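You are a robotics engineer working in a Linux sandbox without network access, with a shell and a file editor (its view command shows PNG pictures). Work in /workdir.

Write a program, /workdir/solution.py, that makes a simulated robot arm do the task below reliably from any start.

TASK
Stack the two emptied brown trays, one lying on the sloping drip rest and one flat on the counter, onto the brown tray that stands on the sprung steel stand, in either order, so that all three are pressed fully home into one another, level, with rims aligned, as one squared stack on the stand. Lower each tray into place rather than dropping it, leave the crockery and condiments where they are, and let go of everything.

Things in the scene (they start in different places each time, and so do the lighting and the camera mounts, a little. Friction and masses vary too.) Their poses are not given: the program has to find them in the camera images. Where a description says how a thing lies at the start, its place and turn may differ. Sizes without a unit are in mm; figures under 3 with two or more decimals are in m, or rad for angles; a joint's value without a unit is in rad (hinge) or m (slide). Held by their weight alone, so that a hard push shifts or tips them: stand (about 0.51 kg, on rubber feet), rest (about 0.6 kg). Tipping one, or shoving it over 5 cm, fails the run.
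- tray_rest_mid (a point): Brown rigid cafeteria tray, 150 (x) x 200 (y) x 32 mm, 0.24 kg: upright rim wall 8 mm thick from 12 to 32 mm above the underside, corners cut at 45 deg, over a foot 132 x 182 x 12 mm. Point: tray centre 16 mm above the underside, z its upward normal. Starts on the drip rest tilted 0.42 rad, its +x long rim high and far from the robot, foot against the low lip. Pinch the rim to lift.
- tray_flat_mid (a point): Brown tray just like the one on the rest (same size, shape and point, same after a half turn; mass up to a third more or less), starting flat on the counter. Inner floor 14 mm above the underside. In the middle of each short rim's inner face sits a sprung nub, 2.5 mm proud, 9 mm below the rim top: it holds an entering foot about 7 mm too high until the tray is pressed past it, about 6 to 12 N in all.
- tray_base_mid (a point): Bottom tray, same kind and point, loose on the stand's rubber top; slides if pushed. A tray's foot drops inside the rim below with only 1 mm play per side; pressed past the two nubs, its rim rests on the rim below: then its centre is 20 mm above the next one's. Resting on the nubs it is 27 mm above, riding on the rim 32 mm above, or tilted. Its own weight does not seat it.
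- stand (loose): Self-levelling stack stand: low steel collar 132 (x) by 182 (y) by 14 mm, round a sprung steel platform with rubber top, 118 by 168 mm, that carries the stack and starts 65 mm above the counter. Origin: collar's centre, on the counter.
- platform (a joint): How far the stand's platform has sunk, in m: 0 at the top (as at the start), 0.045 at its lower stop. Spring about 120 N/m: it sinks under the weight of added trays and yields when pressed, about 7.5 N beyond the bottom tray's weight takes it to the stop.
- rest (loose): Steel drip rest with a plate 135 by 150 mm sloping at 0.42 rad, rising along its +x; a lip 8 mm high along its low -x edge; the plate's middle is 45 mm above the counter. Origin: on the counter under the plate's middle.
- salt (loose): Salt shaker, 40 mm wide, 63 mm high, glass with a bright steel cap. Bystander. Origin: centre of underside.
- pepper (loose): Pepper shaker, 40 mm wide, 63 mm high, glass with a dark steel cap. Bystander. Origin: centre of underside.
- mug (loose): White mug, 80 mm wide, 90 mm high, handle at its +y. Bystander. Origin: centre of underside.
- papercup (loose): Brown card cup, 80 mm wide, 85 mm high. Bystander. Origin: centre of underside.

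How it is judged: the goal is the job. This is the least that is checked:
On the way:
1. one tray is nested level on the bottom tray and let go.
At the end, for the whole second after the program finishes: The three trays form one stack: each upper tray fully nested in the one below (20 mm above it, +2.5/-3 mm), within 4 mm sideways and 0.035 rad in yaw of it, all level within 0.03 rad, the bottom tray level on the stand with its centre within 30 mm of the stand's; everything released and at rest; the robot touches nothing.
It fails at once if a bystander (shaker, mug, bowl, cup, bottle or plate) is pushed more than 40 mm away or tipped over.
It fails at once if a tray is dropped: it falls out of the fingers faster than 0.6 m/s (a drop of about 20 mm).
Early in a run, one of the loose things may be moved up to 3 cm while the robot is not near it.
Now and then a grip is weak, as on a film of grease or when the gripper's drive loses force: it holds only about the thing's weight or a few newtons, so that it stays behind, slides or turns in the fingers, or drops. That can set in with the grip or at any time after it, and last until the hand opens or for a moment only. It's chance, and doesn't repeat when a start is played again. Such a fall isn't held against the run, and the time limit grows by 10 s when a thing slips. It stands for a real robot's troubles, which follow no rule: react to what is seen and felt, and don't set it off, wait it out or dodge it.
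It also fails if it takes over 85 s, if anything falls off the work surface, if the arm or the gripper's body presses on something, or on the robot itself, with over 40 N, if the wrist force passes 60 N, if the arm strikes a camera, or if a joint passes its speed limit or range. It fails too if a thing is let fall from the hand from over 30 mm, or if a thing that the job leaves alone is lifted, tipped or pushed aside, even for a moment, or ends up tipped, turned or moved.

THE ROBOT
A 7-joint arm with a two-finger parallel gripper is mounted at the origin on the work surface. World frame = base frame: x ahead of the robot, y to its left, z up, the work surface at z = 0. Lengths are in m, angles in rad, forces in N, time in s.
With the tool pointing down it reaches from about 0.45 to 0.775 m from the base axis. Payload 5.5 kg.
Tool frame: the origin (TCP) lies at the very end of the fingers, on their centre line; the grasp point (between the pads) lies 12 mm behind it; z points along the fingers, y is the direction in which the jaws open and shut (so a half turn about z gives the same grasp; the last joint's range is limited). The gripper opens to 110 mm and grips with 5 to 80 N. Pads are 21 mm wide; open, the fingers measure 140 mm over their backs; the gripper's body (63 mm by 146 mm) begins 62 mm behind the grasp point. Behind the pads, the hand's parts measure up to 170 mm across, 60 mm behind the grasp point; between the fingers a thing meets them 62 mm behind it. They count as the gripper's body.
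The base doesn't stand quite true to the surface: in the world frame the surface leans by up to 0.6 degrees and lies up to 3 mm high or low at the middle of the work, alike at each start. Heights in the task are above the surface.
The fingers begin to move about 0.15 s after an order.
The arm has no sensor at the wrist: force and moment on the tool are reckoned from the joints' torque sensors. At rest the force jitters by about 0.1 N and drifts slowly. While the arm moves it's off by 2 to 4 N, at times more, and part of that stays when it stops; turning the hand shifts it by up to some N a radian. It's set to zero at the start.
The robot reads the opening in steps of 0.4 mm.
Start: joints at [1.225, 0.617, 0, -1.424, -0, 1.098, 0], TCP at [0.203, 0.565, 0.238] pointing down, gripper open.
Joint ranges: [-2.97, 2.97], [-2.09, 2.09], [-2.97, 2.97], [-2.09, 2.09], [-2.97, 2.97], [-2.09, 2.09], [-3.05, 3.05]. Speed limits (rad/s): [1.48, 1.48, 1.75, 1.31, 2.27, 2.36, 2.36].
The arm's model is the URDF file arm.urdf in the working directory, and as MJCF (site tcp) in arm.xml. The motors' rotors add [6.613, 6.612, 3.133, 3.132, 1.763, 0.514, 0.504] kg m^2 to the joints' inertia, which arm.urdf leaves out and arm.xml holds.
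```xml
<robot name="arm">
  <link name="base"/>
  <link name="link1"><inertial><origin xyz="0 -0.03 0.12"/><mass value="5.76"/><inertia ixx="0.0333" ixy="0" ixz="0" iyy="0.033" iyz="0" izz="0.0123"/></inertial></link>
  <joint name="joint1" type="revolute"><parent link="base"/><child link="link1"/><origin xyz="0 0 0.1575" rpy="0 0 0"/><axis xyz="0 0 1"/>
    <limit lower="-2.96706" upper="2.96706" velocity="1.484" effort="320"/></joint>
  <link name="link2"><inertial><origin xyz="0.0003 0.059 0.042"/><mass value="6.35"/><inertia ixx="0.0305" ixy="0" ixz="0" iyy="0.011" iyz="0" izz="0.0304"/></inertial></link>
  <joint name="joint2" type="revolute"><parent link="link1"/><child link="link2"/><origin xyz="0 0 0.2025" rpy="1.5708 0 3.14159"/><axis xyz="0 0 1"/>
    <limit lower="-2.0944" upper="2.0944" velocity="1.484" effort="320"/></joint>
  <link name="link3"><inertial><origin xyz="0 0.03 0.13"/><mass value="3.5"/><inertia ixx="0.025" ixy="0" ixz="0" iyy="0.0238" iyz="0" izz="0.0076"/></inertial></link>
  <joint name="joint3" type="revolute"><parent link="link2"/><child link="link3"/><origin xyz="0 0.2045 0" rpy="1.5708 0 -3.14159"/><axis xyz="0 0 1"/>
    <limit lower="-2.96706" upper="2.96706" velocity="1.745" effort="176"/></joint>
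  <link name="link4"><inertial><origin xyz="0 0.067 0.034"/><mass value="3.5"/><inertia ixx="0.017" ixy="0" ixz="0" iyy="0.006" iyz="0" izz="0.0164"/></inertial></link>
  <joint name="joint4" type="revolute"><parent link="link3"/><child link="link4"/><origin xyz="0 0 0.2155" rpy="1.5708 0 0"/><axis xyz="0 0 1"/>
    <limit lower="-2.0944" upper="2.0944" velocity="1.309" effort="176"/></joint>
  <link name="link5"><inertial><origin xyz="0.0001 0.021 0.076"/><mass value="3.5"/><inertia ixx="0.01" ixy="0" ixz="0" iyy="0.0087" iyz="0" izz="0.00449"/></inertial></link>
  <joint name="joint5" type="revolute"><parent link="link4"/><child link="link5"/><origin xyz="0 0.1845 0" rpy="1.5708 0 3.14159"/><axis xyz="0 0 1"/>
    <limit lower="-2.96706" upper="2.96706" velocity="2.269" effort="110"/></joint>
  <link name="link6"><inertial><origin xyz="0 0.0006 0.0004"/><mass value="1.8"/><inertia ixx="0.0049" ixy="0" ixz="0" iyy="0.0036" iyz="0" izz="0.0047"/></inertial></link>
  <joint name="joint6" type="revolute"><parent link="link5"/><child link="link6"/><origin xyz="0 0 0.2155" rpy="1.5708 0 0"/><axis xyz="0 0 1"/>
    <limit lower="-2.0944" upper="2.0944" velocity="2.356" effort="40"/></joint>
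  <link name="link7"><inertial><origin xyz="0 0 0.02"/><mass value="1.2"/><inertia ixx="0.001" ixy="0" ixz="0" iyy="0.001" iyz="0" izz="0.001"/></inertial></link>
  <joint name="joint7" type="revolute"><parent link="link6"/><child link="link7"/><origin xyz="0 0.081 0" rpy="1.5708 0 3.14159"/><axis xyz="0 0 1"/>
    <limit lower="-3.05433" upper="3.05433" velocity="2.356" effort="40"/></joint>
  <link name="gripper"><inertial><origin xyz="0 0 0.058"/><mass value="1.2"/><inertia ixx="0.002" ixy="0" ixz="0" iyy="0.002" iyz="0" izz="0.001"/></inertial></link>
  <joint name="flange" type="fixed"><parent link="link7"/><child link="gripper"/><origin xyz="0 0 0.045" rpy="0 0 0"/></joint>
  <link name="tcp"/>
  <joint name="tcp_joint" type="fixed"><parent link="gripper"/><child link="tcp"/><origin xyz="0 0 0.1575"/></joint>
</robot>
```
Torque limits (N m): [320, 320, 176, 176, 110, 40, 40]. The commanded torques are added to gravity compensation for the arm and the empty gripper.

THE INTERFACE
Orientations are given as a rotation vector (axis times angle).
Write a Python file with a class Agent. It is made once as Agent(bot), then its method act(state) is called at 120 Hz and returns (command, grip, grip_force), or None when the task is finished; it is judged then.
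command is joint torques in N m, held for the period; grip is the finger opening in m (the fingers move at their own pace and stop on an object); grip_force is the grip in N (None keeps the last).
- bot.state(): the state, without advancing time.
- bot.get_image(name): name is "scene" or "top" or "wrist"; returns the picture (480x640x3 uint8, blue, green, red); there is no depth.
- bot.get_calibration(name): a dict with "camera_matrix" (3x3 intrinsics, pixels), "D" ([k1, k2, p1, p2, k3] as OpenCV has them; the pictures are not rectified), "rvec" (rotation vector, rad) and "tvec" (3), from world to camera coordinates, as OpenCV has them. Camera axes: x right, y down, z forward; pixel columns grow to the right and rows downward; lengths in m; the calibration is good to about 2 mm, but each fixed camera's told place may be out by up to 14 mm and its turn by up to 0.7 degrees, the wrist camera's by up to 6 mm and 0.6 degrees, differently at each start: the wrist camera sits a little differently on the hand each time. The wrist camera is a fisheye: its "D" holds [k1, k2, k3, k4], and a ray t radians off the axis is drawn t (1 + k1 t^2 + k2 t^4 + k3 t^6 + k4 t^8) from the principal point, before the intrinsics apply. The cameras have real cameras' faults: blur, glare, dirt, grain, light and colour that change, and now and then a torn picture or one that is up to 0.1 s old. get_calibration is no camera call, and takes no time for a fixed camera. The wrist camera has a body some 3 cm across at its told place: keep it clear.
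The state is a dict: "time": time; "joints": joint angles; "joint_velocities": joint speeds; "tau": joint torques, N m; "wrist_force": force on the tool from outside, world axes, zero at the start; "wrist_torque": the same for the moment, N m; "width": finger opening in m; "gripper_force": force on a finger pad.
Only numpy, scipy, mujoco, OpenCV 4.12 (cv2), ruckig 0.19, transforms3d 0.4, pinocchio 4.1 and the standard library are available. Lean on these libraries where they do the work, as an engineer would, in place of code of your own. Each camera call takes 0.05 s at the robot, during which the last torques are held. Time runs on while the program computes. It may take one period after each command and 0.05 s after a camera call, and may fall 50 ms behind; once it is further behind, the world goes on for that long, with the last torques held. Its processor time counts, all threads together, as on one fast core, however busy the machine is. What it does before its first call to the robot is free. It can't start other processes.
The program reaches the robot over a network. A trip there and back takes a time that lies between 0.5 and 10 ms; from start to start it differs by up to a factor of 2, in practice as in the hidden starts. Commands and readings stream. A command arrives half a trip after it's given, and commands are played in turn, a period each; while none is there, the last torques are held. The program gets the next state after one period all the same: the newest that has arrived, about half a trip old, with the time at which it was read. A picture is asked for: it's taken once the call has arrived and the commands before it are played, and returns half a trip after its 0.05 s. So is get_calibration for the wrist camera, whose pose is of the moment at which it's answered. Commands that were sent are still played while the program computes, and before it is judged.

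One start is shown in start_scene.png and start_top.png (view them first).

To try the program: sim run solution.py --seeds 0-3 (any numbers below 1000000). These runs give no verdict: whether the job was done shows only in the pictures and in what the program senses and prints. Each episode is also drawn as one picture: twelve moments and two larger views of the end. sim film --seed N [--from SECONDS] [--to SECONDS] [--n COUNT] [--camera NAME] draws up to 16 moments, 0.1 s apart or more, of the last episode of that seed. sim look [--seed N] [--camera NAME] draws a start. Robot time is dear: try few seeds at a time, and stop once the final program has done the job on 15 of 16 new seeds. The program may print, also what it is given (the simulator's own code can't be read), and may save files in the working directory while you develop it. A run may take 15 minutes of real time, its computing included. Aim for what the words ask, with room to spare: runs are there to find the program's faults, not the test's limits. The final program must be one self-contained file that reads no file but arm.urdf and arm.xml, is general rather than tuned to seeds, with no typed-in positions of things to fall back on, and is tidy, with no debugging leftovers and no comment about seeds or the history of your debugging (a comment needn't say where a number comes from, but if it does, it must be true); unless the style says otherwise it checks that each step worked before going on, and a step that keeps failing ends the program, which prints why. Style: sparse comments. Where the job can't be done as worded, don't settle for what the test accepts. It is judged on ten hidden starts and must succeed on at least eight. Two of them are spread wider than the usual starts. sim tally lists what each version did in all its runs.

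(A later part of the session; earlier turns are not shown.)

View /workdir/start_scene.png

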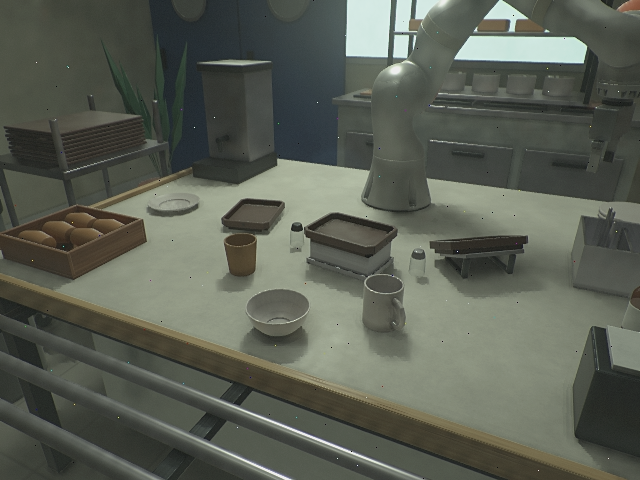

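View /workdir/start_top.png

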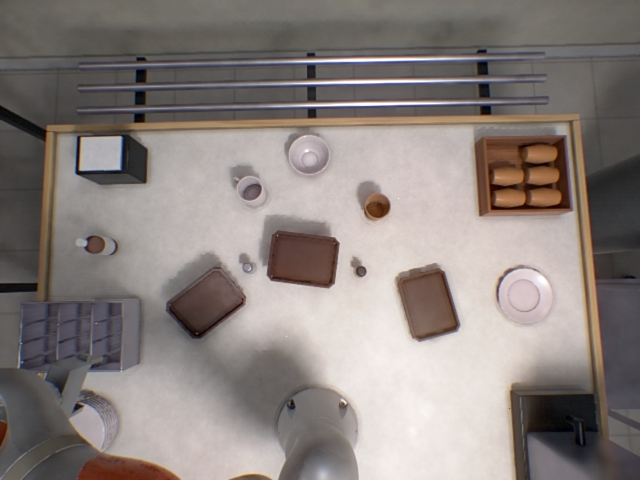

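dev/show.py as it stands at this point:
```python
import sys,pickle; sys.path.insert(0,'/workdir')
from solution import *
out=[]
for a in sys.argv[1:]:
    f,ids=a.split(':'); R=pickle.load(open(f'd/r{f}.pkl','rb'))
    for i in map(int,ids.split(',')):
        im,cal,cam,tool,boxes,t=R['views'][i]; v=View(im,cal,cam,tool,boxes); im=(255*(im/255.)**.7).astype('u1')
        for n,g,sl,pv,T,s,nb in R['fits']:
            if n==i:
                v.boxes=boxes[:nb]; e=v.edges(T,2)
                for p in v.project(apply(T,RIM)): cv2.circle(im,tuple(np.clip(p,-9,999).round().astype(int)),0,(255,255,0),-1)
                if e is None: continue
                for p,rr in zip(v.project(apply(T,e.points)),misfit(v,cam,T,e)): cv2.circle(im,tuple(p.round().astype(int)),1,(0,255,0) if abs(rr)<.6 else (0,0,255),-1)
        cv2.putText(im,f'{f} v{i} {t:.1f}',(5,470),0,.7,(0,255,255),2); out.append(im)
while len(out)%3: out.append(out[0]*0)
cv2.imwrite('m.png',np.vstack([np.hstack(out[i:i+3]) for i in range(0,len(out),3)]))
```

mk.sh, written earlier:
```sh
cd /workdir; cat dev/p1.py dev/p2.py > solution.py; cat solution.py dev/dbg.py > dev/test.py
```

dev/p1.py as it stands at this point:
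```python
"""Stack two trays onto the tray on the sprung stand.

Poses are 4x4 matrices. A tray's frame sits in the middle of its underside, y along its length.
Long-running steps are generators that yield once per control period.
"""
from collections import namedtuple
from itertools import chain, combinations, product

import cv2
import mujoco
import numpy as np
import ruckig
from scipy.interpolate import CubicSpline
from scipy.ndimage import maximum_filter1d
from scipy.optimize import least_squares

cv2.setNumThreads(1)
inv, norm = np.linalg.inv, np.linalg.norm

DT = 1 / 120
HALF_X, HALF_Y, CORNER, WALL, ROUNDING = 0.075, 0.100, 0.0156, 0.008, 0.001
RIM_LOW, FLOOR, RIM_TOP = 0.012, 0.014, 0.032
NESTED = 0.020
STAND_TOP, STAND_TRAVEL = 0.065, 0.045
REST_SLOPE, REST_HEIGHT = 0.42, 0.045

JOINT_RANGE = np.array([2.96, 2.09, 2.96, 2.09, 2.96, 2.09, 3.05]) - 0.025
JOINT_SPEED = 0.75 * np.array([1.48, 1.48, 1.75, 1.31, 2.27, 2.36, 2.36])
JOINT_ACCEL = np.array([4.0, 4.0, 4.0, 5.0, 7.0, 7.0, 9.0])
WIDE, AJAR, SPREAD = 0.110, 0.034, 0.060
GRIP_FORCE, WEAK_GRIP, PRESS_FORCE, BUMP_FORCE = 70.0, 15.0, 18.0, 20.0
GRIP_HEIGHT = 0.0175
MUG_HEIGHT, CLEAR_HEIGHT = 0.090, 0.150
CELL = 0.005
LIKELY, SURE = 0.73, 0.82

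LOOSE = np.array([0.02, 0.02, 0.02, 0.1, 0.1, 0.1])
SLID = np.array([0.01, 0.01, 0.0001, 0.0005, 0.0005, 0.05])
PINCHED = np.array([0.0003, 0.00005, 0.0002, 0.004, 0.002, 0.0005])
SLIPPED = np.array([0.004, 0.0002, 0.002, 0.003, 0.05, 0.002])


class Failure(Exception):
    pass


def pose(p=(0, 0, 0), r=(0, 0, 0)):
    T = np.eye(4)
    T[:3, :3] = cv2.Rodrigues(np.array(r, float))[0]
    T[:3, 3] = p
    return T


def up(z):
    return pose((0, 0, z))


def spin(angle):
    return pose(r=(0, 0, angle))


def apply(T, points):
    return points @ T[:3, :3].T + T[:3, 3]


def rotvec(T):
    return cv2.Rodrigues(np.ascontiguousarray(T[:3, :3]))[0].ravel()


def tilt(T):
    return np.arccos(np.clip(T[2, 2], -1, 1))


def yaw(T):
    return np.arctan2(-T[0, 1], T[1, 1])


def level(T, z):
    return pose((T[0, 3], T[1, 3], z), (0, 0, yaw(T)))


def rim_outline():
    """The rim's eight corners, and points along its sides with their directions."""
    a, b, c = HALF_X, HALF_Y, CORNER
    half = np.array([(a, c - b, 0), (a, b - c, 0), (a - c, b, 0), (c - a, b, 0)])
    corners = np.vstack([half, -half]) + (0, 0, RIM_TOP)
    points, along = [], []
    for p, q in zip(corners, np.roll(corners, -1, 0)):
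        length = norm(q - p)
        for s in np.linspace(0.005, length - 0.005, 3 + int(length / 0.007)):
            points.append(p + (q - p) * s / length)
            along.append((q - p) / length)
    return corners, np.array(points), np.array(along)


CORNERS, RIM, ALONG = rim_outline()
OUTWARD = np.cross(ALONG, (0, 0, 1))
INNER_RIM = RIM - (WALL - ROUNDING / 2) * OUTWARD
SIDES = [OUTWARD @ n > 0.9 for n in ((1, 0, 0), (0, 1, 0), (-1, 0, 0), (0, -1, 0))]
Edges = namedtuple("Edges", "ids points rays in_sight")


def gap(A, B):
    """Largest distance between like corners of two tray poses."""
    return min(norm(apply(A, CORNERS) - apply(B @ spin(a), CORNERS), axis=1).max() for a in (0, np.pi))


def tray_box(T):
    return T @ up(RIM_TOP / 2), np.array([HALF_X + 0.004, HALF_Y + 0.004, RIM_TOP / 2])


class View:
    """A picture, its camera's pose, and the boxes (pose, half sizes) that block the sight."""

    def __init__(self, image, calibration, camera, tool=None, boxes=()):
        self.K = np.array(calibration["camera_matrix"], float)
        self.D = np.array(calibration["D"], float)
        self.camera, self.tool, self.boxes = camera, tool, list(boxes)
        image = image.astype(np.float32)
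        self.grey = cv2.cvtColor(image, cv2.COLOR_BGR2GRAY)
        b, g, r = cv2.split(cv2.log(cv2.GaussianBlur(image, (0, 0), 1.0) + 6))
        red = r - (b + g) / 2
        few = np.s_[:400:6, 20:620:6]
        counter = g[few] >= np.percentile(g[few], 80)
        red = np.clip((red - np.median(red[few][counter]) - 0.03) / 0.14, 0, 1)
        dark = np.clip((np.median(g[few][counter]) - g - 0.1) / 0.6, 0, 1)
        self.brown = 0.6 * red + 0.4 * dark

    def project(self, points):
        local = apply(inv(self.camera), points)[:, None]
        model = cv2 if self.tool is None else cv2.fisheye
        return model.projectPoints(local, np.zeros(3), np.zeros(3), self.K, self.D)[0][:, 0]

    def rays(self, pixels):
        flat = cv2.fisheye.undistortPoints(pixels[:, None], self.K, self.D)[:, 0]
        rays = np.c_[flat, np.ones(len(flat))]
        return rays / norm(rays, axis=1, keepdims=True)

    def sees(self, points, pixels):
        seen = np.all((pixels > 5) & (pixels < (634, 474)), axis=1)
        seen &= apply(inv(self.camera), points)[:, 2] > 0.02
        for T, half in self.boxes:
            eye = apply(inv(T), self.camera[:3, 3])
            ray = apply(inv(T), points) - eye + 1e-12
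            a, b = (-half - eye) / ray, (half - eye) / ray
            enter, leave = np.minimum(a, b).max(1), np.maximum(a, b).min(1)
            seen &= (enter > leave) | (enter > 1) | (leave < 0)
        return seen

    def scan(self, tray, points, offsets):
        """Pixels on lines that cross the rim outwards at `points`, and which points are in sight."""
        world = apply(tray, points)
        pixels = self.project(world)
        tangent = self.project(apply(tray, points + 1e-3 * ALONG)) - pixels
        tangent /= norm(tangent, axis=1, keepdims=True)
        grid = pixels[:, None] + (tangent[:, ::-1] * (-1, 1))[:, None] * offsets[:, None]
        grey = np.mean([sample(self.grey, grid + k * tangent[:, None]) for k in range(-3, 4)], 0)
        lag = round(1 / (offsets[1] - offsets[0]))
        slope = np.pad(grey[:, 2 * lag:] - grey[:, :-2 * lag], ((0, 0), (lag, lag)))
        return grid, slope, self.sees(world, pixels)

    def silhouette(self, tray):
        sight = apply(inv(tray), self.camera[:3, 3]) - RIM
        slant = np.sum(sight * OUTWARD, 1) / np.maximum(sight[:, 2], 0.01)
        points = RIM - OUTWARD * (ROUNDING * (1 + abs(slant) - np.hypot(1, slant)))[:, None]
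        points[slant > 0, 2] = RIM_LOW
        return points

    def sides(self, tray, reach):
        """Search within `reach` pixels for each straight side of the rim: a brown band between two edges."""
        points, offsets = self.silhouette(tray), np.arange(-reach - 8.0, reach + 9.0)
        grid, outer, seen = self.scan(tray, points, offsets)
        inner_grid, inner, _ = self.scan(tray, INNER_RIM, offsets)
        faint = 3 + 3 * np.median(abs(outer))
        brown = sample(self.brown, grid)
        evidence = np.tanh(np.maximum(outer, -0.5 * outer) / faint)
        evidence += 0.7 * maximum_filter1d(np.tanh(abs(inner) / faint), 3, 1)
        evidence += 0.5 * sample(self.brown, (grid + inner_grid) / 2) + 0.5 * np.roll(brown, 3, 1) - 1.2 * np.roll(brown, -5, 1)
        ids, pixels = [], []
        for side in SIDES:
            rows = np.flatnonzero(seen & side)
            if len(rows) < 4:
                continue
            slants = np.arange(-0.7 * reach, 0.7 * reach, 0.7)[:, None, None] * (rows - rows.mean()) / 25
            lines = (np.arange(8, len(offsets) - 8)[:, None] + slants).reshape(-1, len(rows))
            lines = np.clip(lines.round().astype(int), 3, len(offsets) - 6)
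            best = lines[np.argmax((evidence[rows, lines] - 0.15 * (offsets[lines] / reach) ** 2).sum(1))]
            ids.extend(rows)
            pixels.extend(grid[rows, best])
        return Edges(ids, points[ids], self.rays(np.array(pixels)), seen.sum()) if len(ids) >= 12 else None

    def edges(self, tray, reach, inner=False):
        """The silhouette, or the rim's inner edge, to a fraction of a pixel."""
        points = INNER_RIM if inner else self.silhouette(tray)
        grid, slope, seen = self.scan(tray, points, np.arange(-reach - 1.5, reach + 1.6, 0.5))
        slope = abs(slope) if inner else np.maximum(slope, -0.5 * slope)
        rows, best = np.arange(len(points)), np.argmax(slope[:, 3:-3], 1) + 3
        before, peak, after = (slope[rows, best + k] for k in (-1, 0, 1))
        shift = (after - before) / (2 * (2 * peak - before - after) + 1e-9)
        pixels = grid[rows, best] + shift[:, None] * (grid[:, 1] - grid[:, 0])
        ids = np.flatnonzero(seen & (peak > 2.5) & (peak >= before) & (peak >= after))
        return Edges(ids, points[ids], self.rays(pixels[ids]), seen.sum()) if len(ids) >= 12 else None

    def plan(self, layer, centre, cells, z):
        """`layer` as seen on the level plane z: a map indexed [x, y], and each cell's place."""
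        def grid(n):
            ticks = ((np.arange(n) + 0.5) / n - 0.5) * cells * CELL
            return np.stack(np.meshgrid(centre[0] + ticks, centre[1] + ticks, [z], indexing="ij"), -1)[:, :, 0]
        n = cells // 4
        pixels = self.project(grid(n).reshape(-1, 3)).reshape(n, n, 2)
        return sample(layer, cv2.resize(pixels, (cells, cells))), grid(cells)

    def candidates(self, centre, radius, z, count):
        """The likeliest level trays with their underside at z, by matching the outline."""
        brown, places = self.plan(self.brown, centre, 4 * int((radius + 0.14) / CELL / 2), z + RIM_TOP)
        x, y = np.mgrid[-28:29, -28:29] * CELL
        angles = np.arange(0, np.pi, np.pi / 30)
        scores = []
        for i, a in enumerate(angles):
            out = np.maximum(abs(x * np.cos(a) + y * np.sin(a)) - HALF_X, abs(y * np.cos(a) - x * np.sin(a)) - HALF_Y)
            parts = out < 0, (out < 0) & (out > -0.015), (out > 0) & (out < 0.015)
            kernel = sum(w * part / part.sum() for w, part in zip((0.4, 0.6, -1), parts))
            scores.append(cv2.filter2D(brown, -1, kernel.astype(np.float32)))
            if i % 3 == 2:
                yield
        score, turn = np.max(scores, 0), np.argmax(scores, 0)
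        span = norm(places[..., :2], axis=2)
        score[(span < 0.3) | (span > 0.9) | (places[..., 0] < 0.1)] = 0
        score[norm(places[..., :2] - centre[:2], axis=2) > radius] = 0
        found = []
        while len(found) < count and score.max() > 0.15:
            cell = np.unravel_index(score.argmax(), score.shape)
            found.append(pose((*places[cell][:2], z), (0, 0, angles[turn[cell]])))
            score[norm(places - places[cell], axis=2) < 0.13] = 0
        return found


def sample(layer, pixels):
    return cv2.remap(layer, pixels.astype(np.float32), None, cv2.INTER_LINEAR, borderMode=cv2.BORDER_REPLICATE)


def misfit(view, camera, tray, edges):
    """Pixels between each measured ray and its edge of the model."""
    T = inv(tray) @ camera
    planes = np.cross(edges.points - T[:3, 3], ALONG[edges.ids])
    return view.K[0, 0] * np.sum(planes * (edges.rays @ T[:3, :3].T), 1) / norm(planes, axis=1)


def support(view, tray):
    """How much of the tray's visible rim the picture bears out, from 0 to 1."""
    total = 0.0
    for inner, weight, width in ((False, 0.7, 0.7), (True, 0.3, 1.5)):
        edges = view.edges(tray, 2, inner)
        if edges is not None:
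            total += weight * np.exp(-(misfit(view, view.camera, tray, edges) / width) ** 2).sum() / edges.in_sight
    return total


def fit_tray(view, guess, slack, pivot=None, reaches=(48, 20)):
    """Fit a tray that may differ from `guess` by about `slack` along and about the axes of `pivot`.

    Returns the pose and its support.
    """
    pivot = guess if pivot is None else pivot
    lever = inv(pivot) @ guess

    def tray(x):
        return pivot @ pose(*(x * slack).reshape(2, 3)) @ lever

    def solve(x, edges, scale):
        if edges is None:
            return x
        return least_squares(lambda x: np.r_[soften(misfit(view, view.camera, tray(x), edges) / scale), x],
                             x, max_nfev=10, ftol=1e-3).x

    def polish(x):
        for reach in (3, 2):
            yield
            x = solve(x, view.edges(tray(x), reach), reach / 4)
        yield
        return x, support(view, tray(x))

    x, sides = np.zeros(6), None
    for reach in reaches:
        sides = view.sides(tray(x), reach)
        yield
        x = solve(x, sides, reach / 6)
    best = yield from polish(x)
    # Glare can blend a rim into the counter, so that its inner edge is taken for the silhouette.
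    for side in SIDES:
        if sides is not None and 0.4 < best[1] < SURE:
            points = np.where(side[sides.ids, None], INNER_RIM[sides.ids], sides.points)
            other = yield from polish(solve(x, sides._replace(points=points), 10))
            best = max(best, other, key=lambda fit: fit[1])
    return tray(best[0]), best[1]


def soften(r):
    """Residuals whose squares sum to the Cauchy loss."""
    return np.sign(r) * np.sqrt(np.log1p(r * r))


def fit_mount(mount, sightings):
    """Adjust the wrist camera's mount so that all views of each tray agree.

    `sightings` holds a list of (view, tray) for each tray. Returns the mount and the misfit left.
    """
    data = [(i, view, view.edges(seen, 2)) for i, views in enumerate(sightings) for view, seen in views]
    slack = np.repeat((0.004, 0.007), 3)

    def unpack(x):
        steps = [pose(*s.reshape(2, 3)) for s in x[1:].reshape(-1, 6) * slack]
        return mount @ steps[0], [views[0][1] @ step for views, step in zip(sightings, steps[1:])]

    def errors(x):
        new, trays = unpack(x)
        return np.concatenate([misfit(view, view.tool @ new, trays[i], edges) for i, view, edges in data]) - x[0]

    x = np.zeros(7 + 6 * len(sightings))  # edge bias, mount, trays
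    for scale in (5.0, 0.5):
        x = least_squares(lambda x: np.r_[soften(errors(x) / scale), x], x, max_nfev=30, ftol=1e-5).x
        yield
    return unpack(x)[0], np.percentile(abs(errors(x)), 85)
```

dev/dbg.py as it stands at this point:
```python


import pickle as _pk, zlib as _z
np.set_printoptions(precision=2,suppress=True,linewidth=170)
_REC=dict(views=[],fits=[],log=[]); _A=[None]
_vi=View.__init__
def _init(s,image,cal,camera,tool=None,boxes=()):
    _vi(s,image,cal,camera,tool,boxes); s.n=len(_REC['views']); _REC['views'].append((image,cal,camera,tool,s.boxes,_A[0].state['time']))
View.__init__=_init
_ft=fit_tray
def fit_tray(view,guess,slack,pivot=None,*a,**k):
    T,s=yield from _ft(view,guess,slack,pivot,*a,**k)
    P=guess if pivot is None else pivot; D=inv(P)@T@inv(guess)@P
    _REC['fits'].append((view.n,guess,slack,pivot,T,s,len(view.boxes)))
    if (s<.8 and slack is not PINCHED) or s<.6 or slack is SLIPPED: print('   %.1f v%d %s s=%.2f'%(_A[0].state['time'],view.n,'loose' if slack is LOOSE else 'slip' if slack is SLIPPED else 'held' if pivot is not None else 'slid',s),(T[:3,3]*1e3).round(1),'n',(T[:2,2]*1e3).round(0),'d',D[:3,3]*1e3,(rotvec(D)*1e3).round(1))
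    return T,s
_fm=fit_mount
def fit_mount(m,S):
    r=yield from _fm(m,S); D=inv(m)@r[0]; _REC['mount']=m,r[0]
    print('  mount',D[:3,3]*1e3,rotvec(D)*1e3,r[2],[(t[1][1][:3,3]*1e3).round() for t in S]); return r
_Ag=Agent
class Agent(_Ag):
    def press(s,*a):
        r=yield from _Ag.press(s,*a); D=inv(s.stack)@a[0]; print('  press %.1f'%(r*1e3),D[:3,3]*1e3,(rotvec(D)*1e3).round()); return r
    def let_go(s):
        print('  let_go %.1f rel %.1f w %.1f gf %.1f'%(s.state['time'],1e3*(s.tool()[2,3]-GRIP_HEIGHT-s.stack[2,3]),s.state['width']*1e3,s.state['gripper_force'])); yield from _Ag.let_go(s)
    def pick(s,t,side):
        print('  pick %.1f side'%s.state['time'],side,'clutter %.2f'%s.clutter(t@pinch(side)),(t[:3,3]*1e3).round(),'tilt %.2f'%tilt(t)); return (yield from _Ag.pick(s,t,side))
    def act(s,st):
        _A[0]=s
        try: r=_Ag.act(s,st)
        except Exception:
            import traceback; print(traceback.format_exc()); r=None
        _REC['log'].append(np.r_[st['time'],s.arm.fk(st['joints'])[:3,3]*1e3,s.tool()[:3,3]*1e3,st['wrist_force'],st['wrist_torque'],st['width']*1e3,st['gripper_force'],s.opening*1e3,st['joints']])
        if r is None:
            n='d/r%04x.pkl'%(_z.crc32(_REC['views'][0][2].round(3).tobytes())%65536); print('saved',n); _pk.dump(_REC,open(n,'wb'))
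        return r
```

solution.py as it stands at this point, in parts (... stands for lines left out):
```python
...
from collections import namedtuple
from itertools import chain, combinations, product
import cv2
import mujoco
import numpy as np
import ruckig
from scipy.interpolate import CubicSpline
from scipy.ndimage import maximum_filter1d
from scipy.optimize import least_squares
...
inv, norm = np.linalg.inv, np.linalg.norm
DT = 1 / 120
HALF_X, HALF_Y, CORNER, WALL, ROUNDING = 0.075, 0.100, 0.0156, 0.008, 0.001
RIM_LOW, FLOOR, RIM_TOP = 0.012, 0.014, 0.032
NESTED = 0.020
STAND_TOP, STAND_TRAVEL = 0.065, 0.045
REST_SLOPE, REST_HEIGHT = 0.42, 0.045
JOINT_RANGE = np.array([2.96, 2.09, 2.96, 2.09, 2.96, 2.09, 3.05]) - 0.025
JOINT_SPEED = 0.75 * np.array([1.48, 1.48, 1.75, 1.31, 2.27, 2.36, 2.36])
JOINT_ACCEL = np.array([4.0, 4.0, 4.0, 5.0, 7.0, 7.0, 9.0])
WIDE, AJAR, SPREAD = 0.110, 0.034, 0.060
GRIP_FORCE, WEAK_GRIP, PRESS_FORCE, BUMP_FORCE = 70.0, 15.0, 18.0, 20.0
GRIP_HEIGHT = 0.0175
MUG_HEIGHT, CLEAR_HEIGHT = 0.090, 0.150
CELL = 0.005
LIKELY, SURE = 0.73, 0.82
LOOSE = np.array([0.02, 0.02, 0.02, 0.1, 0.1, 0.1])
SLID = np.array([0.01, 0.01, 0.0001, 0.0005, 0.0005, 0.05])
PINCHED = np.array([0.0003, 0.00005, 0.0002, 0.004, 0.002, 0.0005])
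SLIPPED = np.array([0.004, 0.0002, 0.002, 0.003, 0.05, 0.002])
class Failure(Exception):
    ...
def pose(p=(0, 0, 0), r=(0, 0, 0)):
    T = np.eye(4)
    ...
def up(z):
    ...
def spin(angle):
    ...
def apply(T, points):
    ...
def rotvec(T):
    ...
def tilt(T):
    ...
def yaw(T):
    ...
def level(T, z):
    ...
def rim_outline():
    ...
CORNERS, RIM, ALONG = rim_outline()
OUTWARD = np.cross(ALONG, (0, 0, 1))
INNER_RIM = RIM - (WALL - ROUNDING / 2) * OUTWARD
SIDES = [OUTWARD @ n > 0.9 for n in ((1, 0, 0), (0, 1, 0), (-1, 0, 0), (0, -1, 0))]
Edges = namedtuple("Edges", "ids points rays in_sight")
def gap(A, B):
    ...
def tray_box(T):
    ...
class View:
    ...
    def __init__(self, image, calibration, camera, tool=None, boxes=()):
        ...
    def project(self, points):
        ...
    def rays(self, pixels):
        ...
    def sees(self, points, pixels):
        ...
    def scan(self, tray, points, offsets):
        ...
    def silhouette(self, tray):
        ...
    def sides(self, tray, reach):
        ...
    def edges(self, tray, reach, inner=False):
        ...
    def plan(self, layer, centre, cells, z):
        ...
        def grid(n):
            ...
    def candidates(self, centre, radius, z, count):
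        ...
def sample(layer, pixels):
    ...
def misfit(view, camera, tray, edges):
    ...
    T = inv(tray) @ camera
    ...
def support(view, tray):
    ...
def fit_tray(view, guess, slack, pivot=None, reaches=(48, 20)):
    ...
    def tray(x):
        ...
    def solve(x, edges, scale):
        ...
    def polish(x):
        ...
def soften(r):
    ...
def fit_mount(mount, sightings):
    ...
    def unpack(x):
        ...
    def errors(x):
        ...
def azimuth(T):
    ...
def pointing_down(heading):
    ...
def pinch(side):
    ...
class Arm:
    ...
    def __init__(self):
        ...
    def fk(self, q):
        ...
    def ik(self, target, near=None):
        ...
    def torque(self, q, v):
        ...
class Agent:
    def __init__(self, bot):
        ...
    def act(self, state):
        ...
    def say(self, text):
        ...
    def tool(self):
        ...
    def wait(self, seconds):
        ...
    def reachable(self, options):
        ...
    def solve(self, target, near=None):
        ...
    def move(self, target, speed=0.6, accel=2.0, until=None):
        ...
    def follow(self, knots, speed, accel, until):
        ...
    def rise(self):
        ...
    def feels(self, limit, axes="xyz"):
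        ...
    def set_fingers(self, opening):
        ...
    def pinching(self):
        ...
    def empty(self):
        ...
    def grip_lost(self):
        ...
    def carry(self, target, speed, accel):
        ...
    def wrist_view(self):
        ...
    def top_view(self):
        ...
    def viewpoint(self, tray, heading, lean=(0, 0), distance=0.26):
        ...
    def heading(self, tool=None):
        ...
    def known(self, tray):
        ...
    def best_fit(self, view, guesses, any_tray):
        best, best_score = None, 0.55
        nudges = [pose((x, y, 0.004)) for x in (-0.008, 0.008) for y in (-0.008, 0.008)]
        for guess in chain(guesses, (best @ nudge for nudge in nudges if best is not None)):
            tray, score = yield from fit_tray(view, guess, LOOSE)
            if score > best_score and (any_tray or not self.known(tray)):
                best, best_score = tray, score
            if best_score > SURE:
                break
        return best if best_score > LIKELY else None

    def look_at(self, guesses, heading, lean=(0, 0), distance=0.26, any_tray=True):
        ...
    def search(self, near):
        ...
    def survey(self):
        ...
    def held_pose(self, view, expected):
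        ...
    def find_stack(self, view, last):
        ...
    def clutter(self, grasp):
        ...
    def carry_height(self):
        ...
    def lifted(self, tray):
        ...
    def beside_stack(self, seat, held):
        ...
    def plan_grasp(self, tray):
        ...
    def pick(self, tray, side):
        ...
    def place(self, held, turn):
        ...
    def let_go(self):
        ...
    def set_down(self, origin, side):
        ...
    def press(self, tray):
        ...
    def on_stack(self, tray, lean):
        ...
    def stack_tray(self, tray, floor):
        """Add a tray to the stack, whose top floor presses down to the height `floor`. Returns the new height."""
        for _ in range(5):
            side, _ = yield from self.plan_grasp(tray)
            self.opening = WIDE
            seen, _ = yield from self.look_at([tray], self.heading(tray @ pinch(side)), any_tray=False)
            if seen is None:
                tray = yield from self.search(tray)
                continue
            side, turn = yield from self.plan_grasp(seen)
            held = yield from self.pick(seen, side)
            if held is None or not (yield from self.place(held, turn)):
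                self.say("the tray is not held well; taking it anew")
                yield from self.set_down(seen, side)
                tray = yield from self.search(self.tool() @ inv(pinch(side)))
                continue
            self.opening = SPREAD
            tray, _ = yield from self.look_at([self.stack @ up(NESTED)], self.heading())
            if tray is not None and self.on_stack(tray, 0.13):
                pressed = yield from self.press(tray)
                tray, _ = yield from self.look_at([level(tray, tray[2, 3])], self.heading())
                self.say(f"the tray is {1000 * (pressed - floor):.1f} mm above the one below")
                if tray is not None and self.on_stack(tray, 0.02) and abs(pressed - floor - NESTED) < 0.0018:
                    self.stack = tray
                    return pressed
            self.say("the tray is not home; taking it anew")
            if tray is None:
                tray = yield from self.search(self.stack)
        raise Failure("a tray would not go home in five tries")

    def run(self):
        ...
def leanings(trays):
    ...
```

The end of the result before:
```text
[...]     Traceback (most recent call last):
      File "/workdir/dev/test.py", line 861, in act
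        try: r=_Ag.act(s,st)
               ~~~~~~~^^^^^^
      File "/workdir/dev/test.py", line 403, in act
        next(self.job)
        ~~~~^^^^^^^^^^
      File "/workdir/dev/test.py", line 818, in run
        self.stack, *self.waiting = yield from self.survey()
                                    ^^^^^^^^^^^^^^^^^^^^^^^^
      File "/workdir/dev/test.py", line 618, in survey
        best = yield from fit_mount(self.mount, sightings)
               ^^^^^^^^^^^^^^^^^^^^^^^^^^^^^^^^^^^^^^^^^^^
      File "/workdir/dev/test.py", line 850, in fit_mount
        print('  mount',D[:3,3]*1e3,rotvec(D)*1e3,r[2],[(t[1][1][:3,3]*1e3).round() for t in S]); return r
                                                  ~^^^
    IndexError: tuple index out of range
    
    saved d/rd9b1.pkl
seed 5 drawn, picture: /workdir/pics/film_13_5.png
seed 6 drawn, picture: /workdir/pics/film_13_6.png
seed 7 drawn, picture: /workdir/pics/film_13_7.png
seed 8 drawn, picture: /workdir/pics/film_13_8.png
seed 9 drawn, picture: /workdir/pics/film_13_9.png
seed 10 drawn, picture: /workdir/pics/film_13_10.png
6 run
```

```bash
cd /workdir; sed -i 's/1e3,r\[2\],/1e3,round(r[1],2),/' dev/dbg.py; grep -n "mount'," dev/dbg.py; sh dev/mk.sh; sim run dev/test.py --seeds 5-6
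```

```text
20:    print('  mount',D[:3,3]*1e3,rotvec(D)*1e3,round(r[1],2),[(t[1][1][:3,3]*1e3).round() for t in S]); return r
seed 5: ran (49.88 s, 0.23 s of it while the program computed)
  peaks (forces smoothed over 0.04 s; joint_speed as a share of its limit): {'wrist_N': 18.63, 'joint_speed': 0.75}
  printed:
      mount [-1.32  3.01 -3.48] [-1.15 -2.12 -2.29] 0.23 [array([480., 237.,   0.]), array([604.,   5.,  44.]), array([ 478., -346.,   62.])]
      press 70.4 [0. 0. 0.] [0. 0. 0.]
       18.4 v8 loose s=0.38 [461.  243.9  -5.6] n [ 191. -152.] d [-6.54 15.22 -8.71] [247.2   2.2  -0. ]
      pick 18.6 side 0 clutter 0.00 [451. 251.   3.] tilt 0.00
      let_go 26.6 rel 12.6 w 7.5 gf 70.0
      press 90.4 [-1.06 -0.12 17.91] [-9.  1. -3.]
     33.2 s: the tray is 20.0 mm above the one below
      pick 34.7 side 0 clutter 0.00 [600.   4.  47.] tilt 0.42
      let_go 42.7 rel 12.6 w 7.5 gf 70.0
      press 110.4 [-0.13 -0.43 12.58] [ 3.  7. -2.]
     48.6 s: the tray is 20.1 mm above the one below
     48.6 s: the stack is complete
    saved d/rd870.pkl
seed 6: ran (51.54 s, 0.55 s of it while the program computed)
  peaks (forces smoothed over 0.04 s; joint_speed as a share of its limit): {'wrist_N': 17.6, 'joint_speed': 0.75}
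  printed:
       6.8 v4 loose s=0.78 [545.6  79.2  48.1] n [-414. -102.] d [ 0.17 -4.31 -1.79] [  6.8 -14.5  -2.6]
       6.9 v4 loose s=0.78 [545.6  79.2  48.1] n [-414. -103.] d [ 8.  8. -4.] [ 0.1  0.1 -0.1]
       7.1 v4 loose s=0.78 [545.6  79.2  48.1] n [-414. -103.] d [ 8. -8. -4.] [-0.  0.  0.]
       7.2 v4 loose s=0.78 [545.6  79.2  48.1] n [-414. -103.] d [-8.  8. -4.] [-0.  -0.1  0. ]
       7.3 v4 loose s=0.78 [545.6  79.2  48.1] n [-414. -102.] d [-8. -8. -4.] [-0.1 -0.   0.1]
      mount [-1.43 -1.86  2.58] [4.85 0.11 1.64] 4.41 [array([508., 460.,   6.]), array([546.,  79.,  48.]), array([ 518., -332.,   67.])]
      mount [ 2.45 -2.87 -7.49] [ 0.64 -6.6   1.93] 17.85 [array([508., 460.,   6.]), array([546.,  79.,  48.])]
      mount [ 1.75 19.24 -1.58] [25.77 18.33  6.33] 3.47 [array([508., 460.,   6.]), array([ 518., -332.,   67.])]
      mount [-0.77 -3.06  2.94] [ 1.16 -2.21  1.9 ] 0.33 [array([546.,  79.,  48.]), array([ 518., -332.,   67.])]
      press 70.5 [ 0. -0.  0.] [0. 0. 0.]
      pick 18.9 side 0 clutter 0.00 [511. 461.   4.] tilt 0.01
       22.0 v9 held s=0.52 [511.1 461.  122. ] n [-3.  1.] d [-0.36 -0.07  0.  ] [ 3.4 -0.4  0.2]
       22.2 v9 slip s=0.77 [511.5 461.2 122.3] n [ -7. -21.] d [-0.38 -0.49 -0.1 ] [  1.6 -21.9  -0.5]
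       24.6 v10 held s=0.58 [ 449.6 -341.8  121.9] n [-7. -8.] d [-0.06  0.07  0.11] [ 1.4  0.9 -0. ]
       24.8 v10 slip s=0.68 [ 449.4 -342.4  121.7] n [-2. 27.] d [-0.01  0.2   0.5 ] [-1.5 35.5  0.9]
      let_go 27.3 rel 15.7 w 7.5 gf 70.0
      press 90.5 [-0.44 -0.17 11.54] [-7. 16. -0.]
     33.1 s: the tray is 20.0 mm above the one below
       34.6 v13 loose s=0.68 [545.9  82.6  46.1] n [-443.  -90.] d [-0.52 -0.16  0.9 ] [-19.5 -29.8   7.4]
       34.8 v13 loose s=0.68 [545.9  82.6  46.4] n [-445.  -91.] d [ 8.11  7.97 -3.8 ] [ 0.6 -2.5 -0.3]
       34.9 v13 loose s=0.68 [545.9  82.6  46.3] n [-445.  -91.] d [ 7.97 -7.99 -4.06] [-0.2  0.7  0.1]
       35.1 v13 loose s=0.68 [545.9  82.6  46.3] n [-445.  -91.] d [-8.03  8.01 -4.06] [-0.2  0.8  0.1]
       35.2 v13 loose s=0.68 [545.9  82.6  46.3] n [-444.  -90.] d [-8.05 -7.99 -4.1 ] [-0.3  1.1  0.2]
       35.4 v13 loose s=0.67 [545.8  82.7  45.2] n [-434.  -84.] d [ 1.86  2.08 -0.39] [  17.7 -457.7   92.6]
       35.6 v13 loose s=0.51 [539.3  82.5  54.6] n [490.  92.] d [-8.11  2.56  6.14] [-36.9  72.5  88.3]
       35.7 v13 loose s=0.68 [545.9  82.6  46.3] n [-445.  -91.] d [ 2.05  1.94 -0.15] [ 42.8 -21.1  83.9]
       35.9 v13 loose s=0.48 [540.9  81.9  26.7] n [179.  28.] d [ -3.15  -4.83 -18.27] [-349.2  197.    62.8]
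       36.0 v13 loose s=0.76 [547.  83.  46.] n [-402.  -82.] d [3.08 1.89 1.15] [ 364.8 -434.2   19.4]
       36.1 v13 loose s=0.68 [545.9  82.6  46.2] n [-444.  -90.] d [ 7.    7.91 -3.36] [ -0.2 -47.5  -1.6]
       36.3 v13 loose s=0.68 [545.9  82.6  46.3] n [-445.  -91.] d [ 7.05 -8.11 -3.24] [  0.2 -48.9  -1.8]
       36.4 v13 loose s=0.68 [545.9  82.6  46.3] n [-445.  -91.] d [-8.94  7.89 -3.21] [  0.3 -49.3  -1.8]
       36.6 v13 loose s=0.68 [545.9  82.6  46.1] n [-443.  -90.] d [-9.03 -8.08 -3.42] [ -0.3 -46.8  -1.5]
      pick 36.7 side 0 clutter 0.00 [547.  83.  46.] tilt 0.42
      let_go 44.4 rel 19.1 w 7.5 gf 70.0
      press 110.7 [ 0.12 -0.3  18.68] [-7.  1. -1.]
     50.2 s: the tray is 20.2 mm above the one below
     50.2 s: the stack is complete
    saved d/r82d1.pkl
seed 5 drawn, picture: /workdir/pics/film_15_5.png
seed 6 drawn, picture: /workdir/pics/film_15_6.png
2 run
```

```bash
cd /workdir; python3 dev/show.py 82d1:1,2,4,9,10,13; python3 - <<'E'
import pickle,cv2,numpy as np
R=pickle.load(open('d/r82d1.pkl','rb'))
f=lambda i:cv2.resize((255*(R['views'][i][0][:400,80:560]/255.)**.6).astype('u1'),None,fx=2,fy=2,interpolation=cv2.INTER_CUBIC)
cv2.imwrite('m.png',np.vstack([cv2.imread('m.png'),np.hstack([f(4),f(13)])]))
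for n,g,sl,pv,T,s,nb in R['fits'][:5]: print(n,s,T[:3,3])
E
```

View /workdir/m.png

```text
1 0.9374439388338447 [0.48819626 0.46064742 0.00699243]
2 0.8977774877916243 [0.50754619 0.45952371 0.00617434]
3 0.867359314307456 [0.54387517 0.08321202 0.04971747]
4 0.7756766277157294 [0.54561717 0.07919219 0.04810508]
4 0.7771668281805055 [0.5456184  0.07919275 0.04810285]
```

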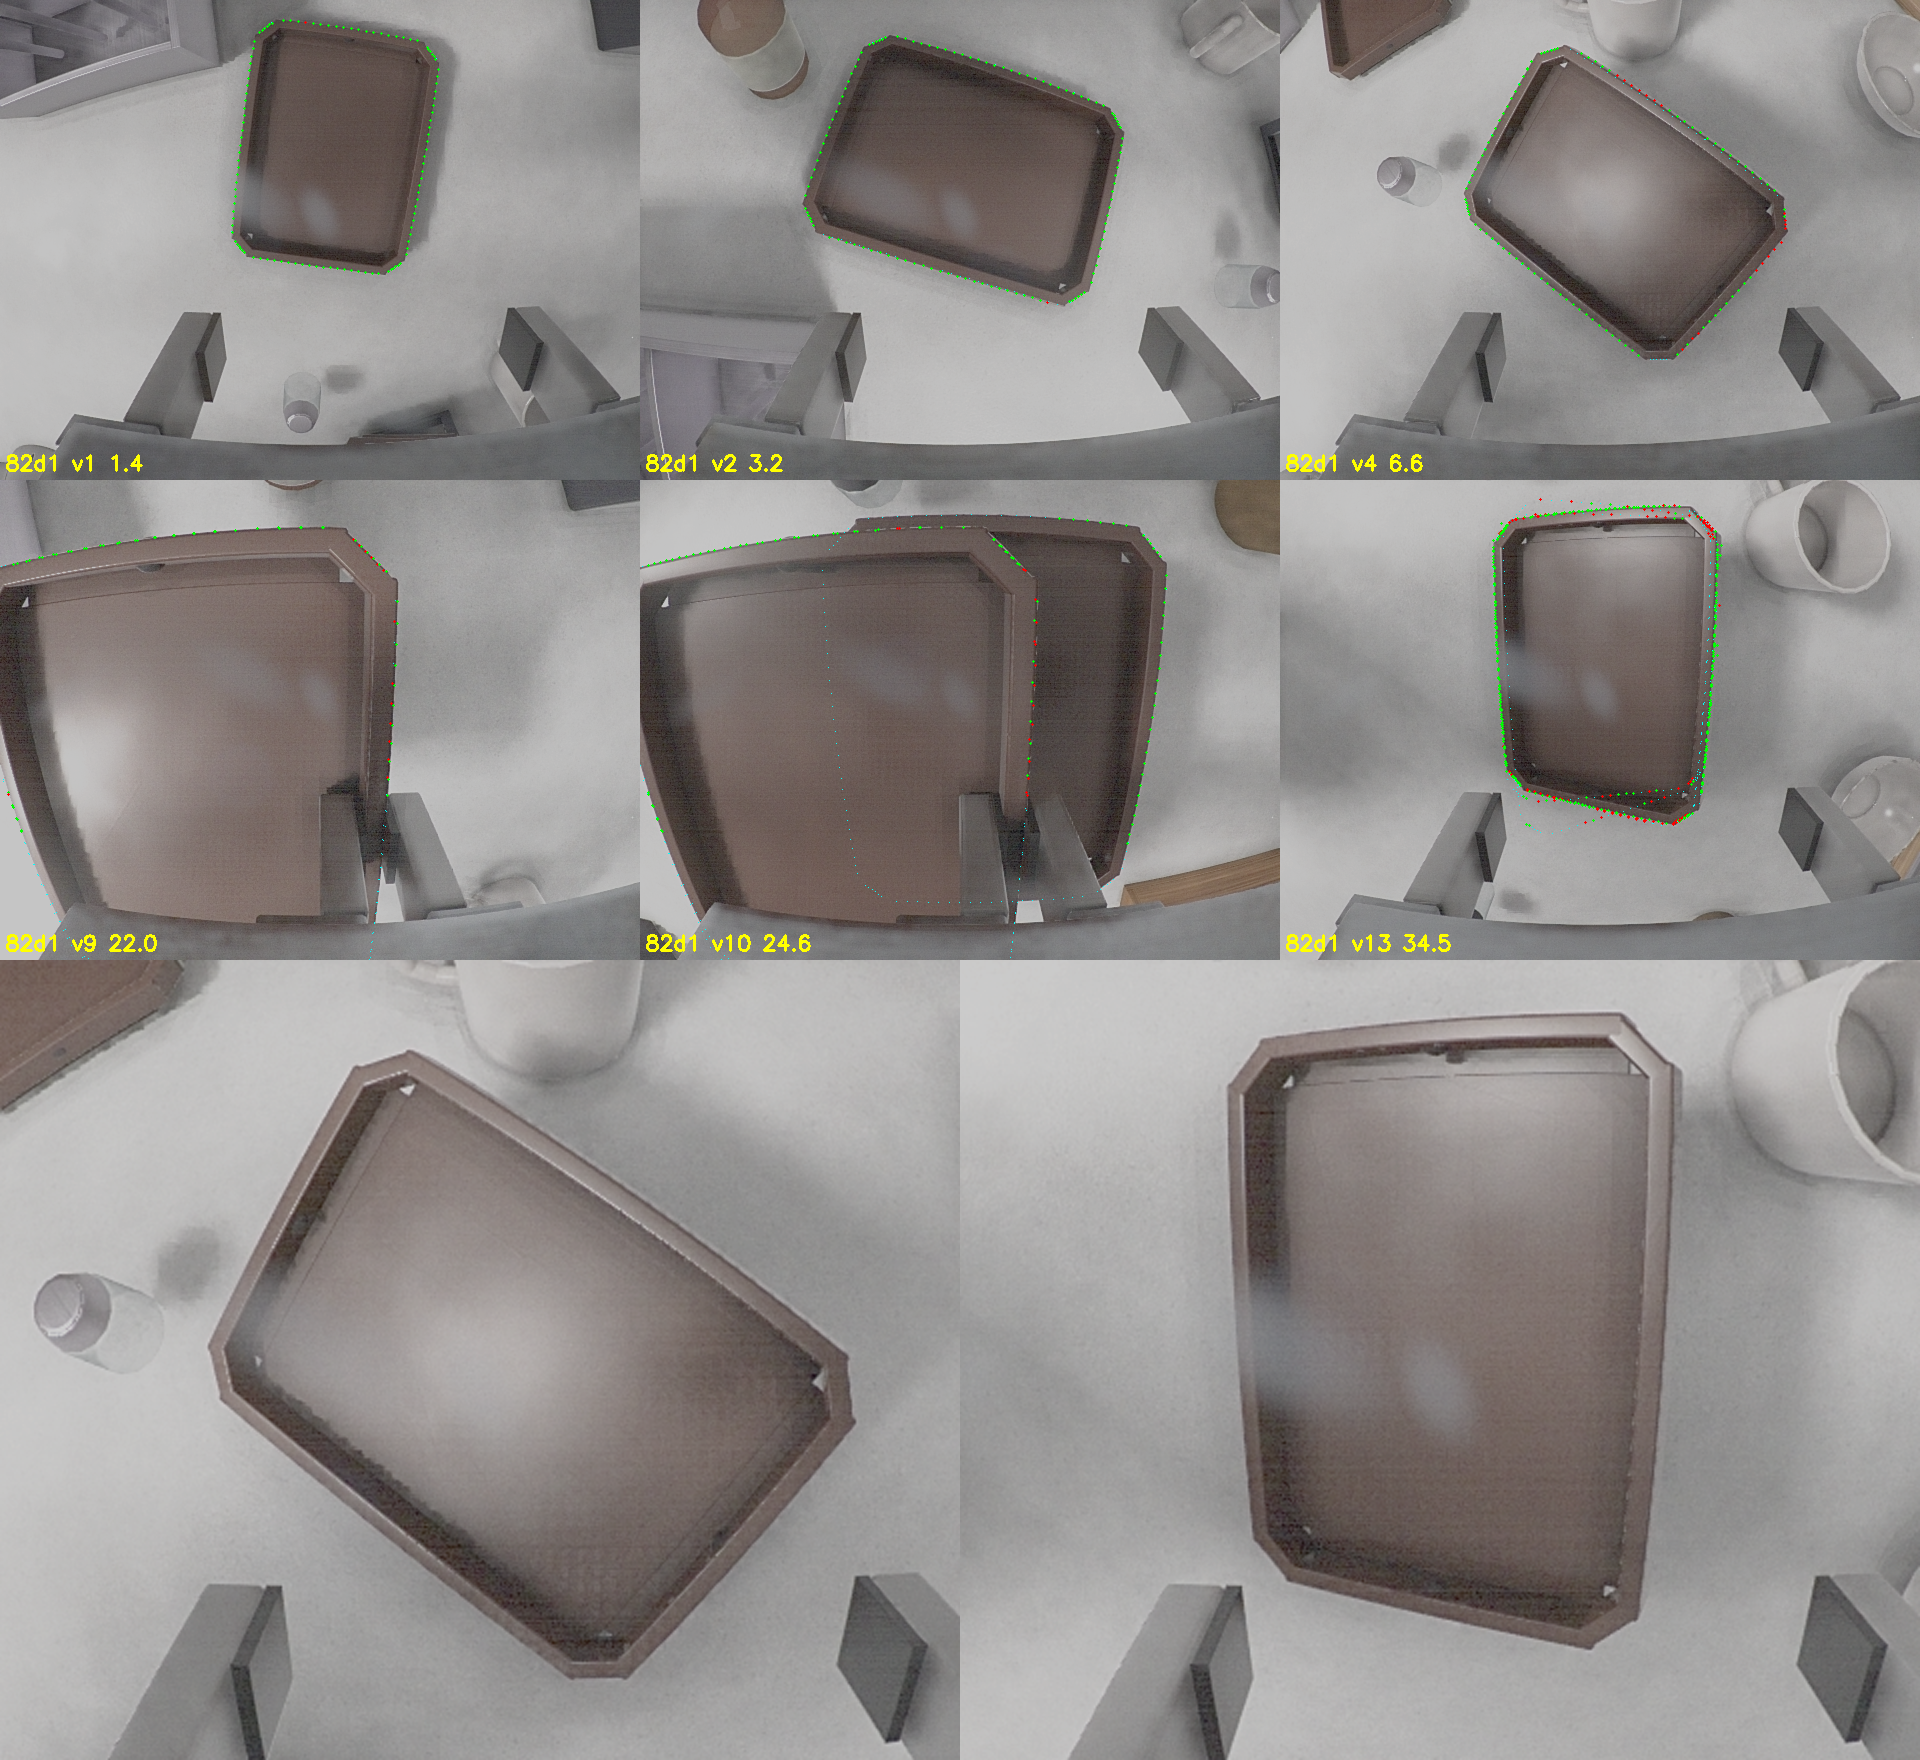

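```bash
cd /workdir; cat > dev/ed.py <<'E'
class F:
    def __init__(s,n): s.n=n; s.s=open(n).read()
    def rep(s,a,b):
        assert s.s.count(a)==1,a
        s.s=s.s.replace(a,b); open(s.n,'w').write(s.s)
    def cut(s,a,b,new):
        i=s.s.index(a); j=s.s.index(b,i); s.s=s.s[:i]+new+s.s[j:]; open(s.n,'w').write(s.s)
p1,p2=F('dev/p1.py'),F('dev/p2.py')
E
python3 - <<'E'
exec(open('dev/ed.py').read())
p1.rep("0.002, 0.003, 0.05, 0.002]","0.002, 0.003, 0.004, 0.002]")
p2.rep('''        for guess in chain(guesses, (best @ nudge for nudge in nudges if best is not None)):
            tray, score = yield from fit_tray(view, guess, LOOSE)
''','''        tries = [(guess, LOOSE) for guess in guesses] + [(guess, SLID) for guess in guesses[:1]]
        for guess, slack in chain(tries, ((best @ nudge, LOOSE) for nudge in nudges if best is not None)):
            tray, score = yield from fit_tray(view, guess, slack, pose(guess[:3, 3]))
''')
p2.rep('''            seen, _ = yield from self.look_at([tray], self.heading(tray @ pinch(side)), any_tray=False)
''','''            heading = self.heading(tray @ pinch(side))
            lean = 0.8 * rotvec(inv(pointing_down(heading)) @ tray @ pinch(side))[:2]
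            seen, _ = yield from self.look_at([tray], heading, lean, any_tray=False)
''')
F('dev/dbg.py').rep("'held' if pivot is not None else","'held' if slack is PINCHED else")
E
cat > dev/weak.py <<'E'


_Ag2=Agent
class Agent(_Ag2):
    t0=None; n=0; done=False
    def act(s,st):
        r=_Ag2.act(s,st)
        if r is None: return r
        k=_z.crc32(_REC['views'][0][2].round(3).tobytes())
        if r[1]==0 and s.t0 is None: s.t0=st['time']; s.n+=1
        if r[1]>0: s.t0=None
        if s.t0 and s.n==1+k%2 and st['time']-s.t0>(1.2,2.0,2.8,3.2,3.6,4.3)[k//2%6]:
            if not s.done: print('  WEAKENED',st['time'],s.tool()[:3,3]); s.done=True
            return r[0],r[1],6.0
        return r
E
echo 'cat dev/test.py dev/weak.py > dev/test_weak.py' >> dev/mk.sh; sh dev/mk.sh; sim run dev/test_weak.py --seeds 7-9
```

```text
seed 7: ran (58.35 s, 0.25 s of it while the program computed)
  peaks (forces smoothed over 0.04 s; joint_speed as a share of its limit): {'wrist_N': 20.0, 'joint_speed': 0.75}
  printed:
      mount [ 2.23 -2.64 -1.92] [ 1.01 -3.75 -0.31] 0.3 [array([569., 383.,  47.]), array([513., -55.,   1.]), array([ 521., -297.,   64.])]
      press 70.7 [0. 0. 0.] [0. 0. 0.]
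      pick 17.4 side 2 clutter 0.00 [515. -54.   3.] tilt 0.01
      let_go 24.7 rel 12.7 w 7.5 gf 70.0
      press 90.7 [ 0.07  0.67 15.19] [ 9. -3.  4.]
     31.1 s: the tray is 20.0 mm above the one below
      pick 33.2 side 0 clutter 0.00 [571. 382.  49.] tilt 0.42
      WEAKENED 38.3417 [ 0.62 -0.18  0.15]
     38.8 s: the tray is not held well; taking it anew
      let_go 39.8 rel 47.7 w 0.4 gf 0.0
      pick 44.2 side 2 clutter 0.05 [641.  -6.   3.] tilt 0.01
      let_go 51.2 rel 15.4 w 7.5 gf 70.0
      press 110.5 [ 0.19  0.29 15.5 ] [-4. -0.  4.]
     57.0 s: the tray is 19.8 mm above the one below
     57.0 s: the stack is complete
    saved d/r29b1.pkl
seed 8: ran (61.33 s, 0.24 s of it while the program computed)
  peaks (forces smoothed over 0.04 s; joint_speed as a share of its limit): {'wrist_N': 19.59, 'joint_speed': 0.75}
  printed:
      mount [ 2.25 -2.61 -0.84] [ 3.03 -4.64 -1.66] 0.31 [array([401., 390.,   3.]), array([486.,  -3.,  66.]), array([ 357., -399.,   43.])]
      press 72.4 [-0. -0.  0.] [0. 0. 0.]
      pick 19.4 side 0 clutter 0.08 [404. 389.   4.] tilt 0.01
      WEAKENED 23.8 [0.5  0.01 0.14]
     24.2 s: the tray is not held well; taking it anew
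      let_go 25.8 rel 51.1 w 0.4 gf 0.0
      pick 30.4 side 2 clutter 0.01 [421. 373.   4.] tilt 0.00
       35.2 v13 held s=0.53 [420.8 -20.2 117.9] n [-7.  3.] d [-0.09  0.08  0.08] [0.4 0.6 0. ]
       35.4 v13 slip s=0.68 [420.4 -20.2 117.5] n [-6.  3.] d [0.1  0.49 0.57] [-0.6 -0.1  2.9]
      let_go 38.3 rel 10.7 w 7.5 gf 70.0
      press 92.4 [-0.22 -0.2  14.09] [-7. -6. -1.]
     44.5 s: the tray is 20.0 mm above the one below
      pick 46.3 side 0 clutter 0.00 [ 357. -402.   44.] tilt 0.43
       49.8 v17 held s=0.53 [ 356.9 -402.   127.3] n [-2.  2.] d [-0.25  0.09  0.14] [3.  0.8 0. ]
       50.0 v17 slip s=0.77 [ 356.6 -401.7  126.7] n [ 1. -0.] d [-0.15  0.45  0.95] [-0.5 -0.1  2.6]
      let_go 54.1 rel 17.1 w 7.5 gf 70.0
      press 112.3 [ 0.41 -0.14 16.26] [-3.  1. -3.]
     60.0 s: the tray is 19.8 mm above the one below
     60.0 s: the stack is complete
    saved d/rec4c.pkl
seed 9: ran (61.34 s, 0.23 s of it while the program computed)
  peaks (forces smoothed over 0.04 s; joint_speed as a share of its limit): {'wrist_N': 19.28, 'joint_speed': 0.75}
  printed:
      mount [-2.52 -2.44  0.04] [-5.19 -1.57 -1.47] 0.27 [array([508., 384.,  49.]), array([ 551., -111.,    1.]), array([ 400., -288.,   66.])]
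      press 70.7 [0. 0. 0.] [0. 0. 0.]
      pick 17.7 side 0 clutter 0.00 [ 550. -108.    1.] tilt 0.00
      WEAKENED 22.8583 [ 0.47 -0.28  0.12]
     23.2 s: the tray is not held well; taking it anew
      let_go 24.4 rel 57.5 w 4.3 gf 0.0
      pick 27.6 side 0 clutter 0.06 [604. -82.   1.] tilt 0.00
       32.2 v14 slid s=0.07 [ 417.4 -281.8   65.5] n [-2. -7.] d [15.34  4.21  0.  ] [ -0.  -0. 146.]
       32.3 v14 slid s=0.00 [ 428.6 -319.6   65.3] n [-2. -7.] d [21.58 -9.66  0.  ] [ -0.   -0.  124.8]
       32.3 v14 slid s=0.19 [ 410.5 -261.8   65.6] n [-2. -7.] d [11.11  0.02 -0.02] [ -0.    0.  163.9]
       32.4 v14 slid s=0.17 [ 412.4 -283.4   65.5] n [-2. -7.] d [35.16  3.32  0.  ] [ -0.   -0.  143.8]
       32.4 v14 slid s=0.09 [ 419.5 -311.1   65.3] n [-2. -7.] d [38.65 -0.07  0.  ] [ -0.   -0.  105.7]
       32.5 v14 slid s=0.07 [ 408.1 -257.    65.6] n [-2. -7.] d [34.3   5.04 -0.02] [  0.    0.  105.5]
       32.5 v14 slid s=0.07 [ 420.3 -282.6   65.5] n [-2. -7.] d [-6.94  3.1   0.  ] [ -0.   -0.  146.1]
       32.5 v14 slid s=0.05 [ 428.3 -311.6   65.3] n [-2. -7.] d [-2.76 -1.67 -0.  ] [ -0.   -0.  124.5]
       32.6 v14 slid s=0.23 [ 410.  -262.6   65.6] n [-2. -7.] d [-14.53  -0.76  -0.05] [  0.1   0.  191.6]
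       33.3 v15 slid s=0.54 [ 415.2 -277.9   65.5] n [-2. -7.] d [13.71  8.42  0.  ] [ -0.   -0.  230.2]
       33.3 v15 slid s=0.00 [ 422.3 -299.1   65.4] n [-2. -7.] d [17.99 11.41  0.  ] [ -0.   -0.  147.7]
      let_go 36.4 rel 19.5 w 7.5 gf 70.0
      press 90.9 [-0.28  0.36 22.65] [  3. -61.  -1.]
     43.5 s: the tray is 20.2 mm above the one below
      pick 45.6 side 0 clutter 0.00 [510. 387.  48.] tilt 0.43
      let_go 54.1 rel 13.6 w 7.5 gf 70.0
      press 110.9 [ 0.24 -0.05 13.16] [-4.  1. -0.]
     60.0 s: the tray is 20.0 mm above the one below
     60.0 s: the stack is complete
    saved d/r1168.pkl
seed 7 drawn, picture: /workdir/pics/film_18_7.png
seed 8 drawn, picture: /workdir/pics/film_18_8.png
seed 9 drawn, picture: /workdir/pics/film_18_9.png
3 run
```

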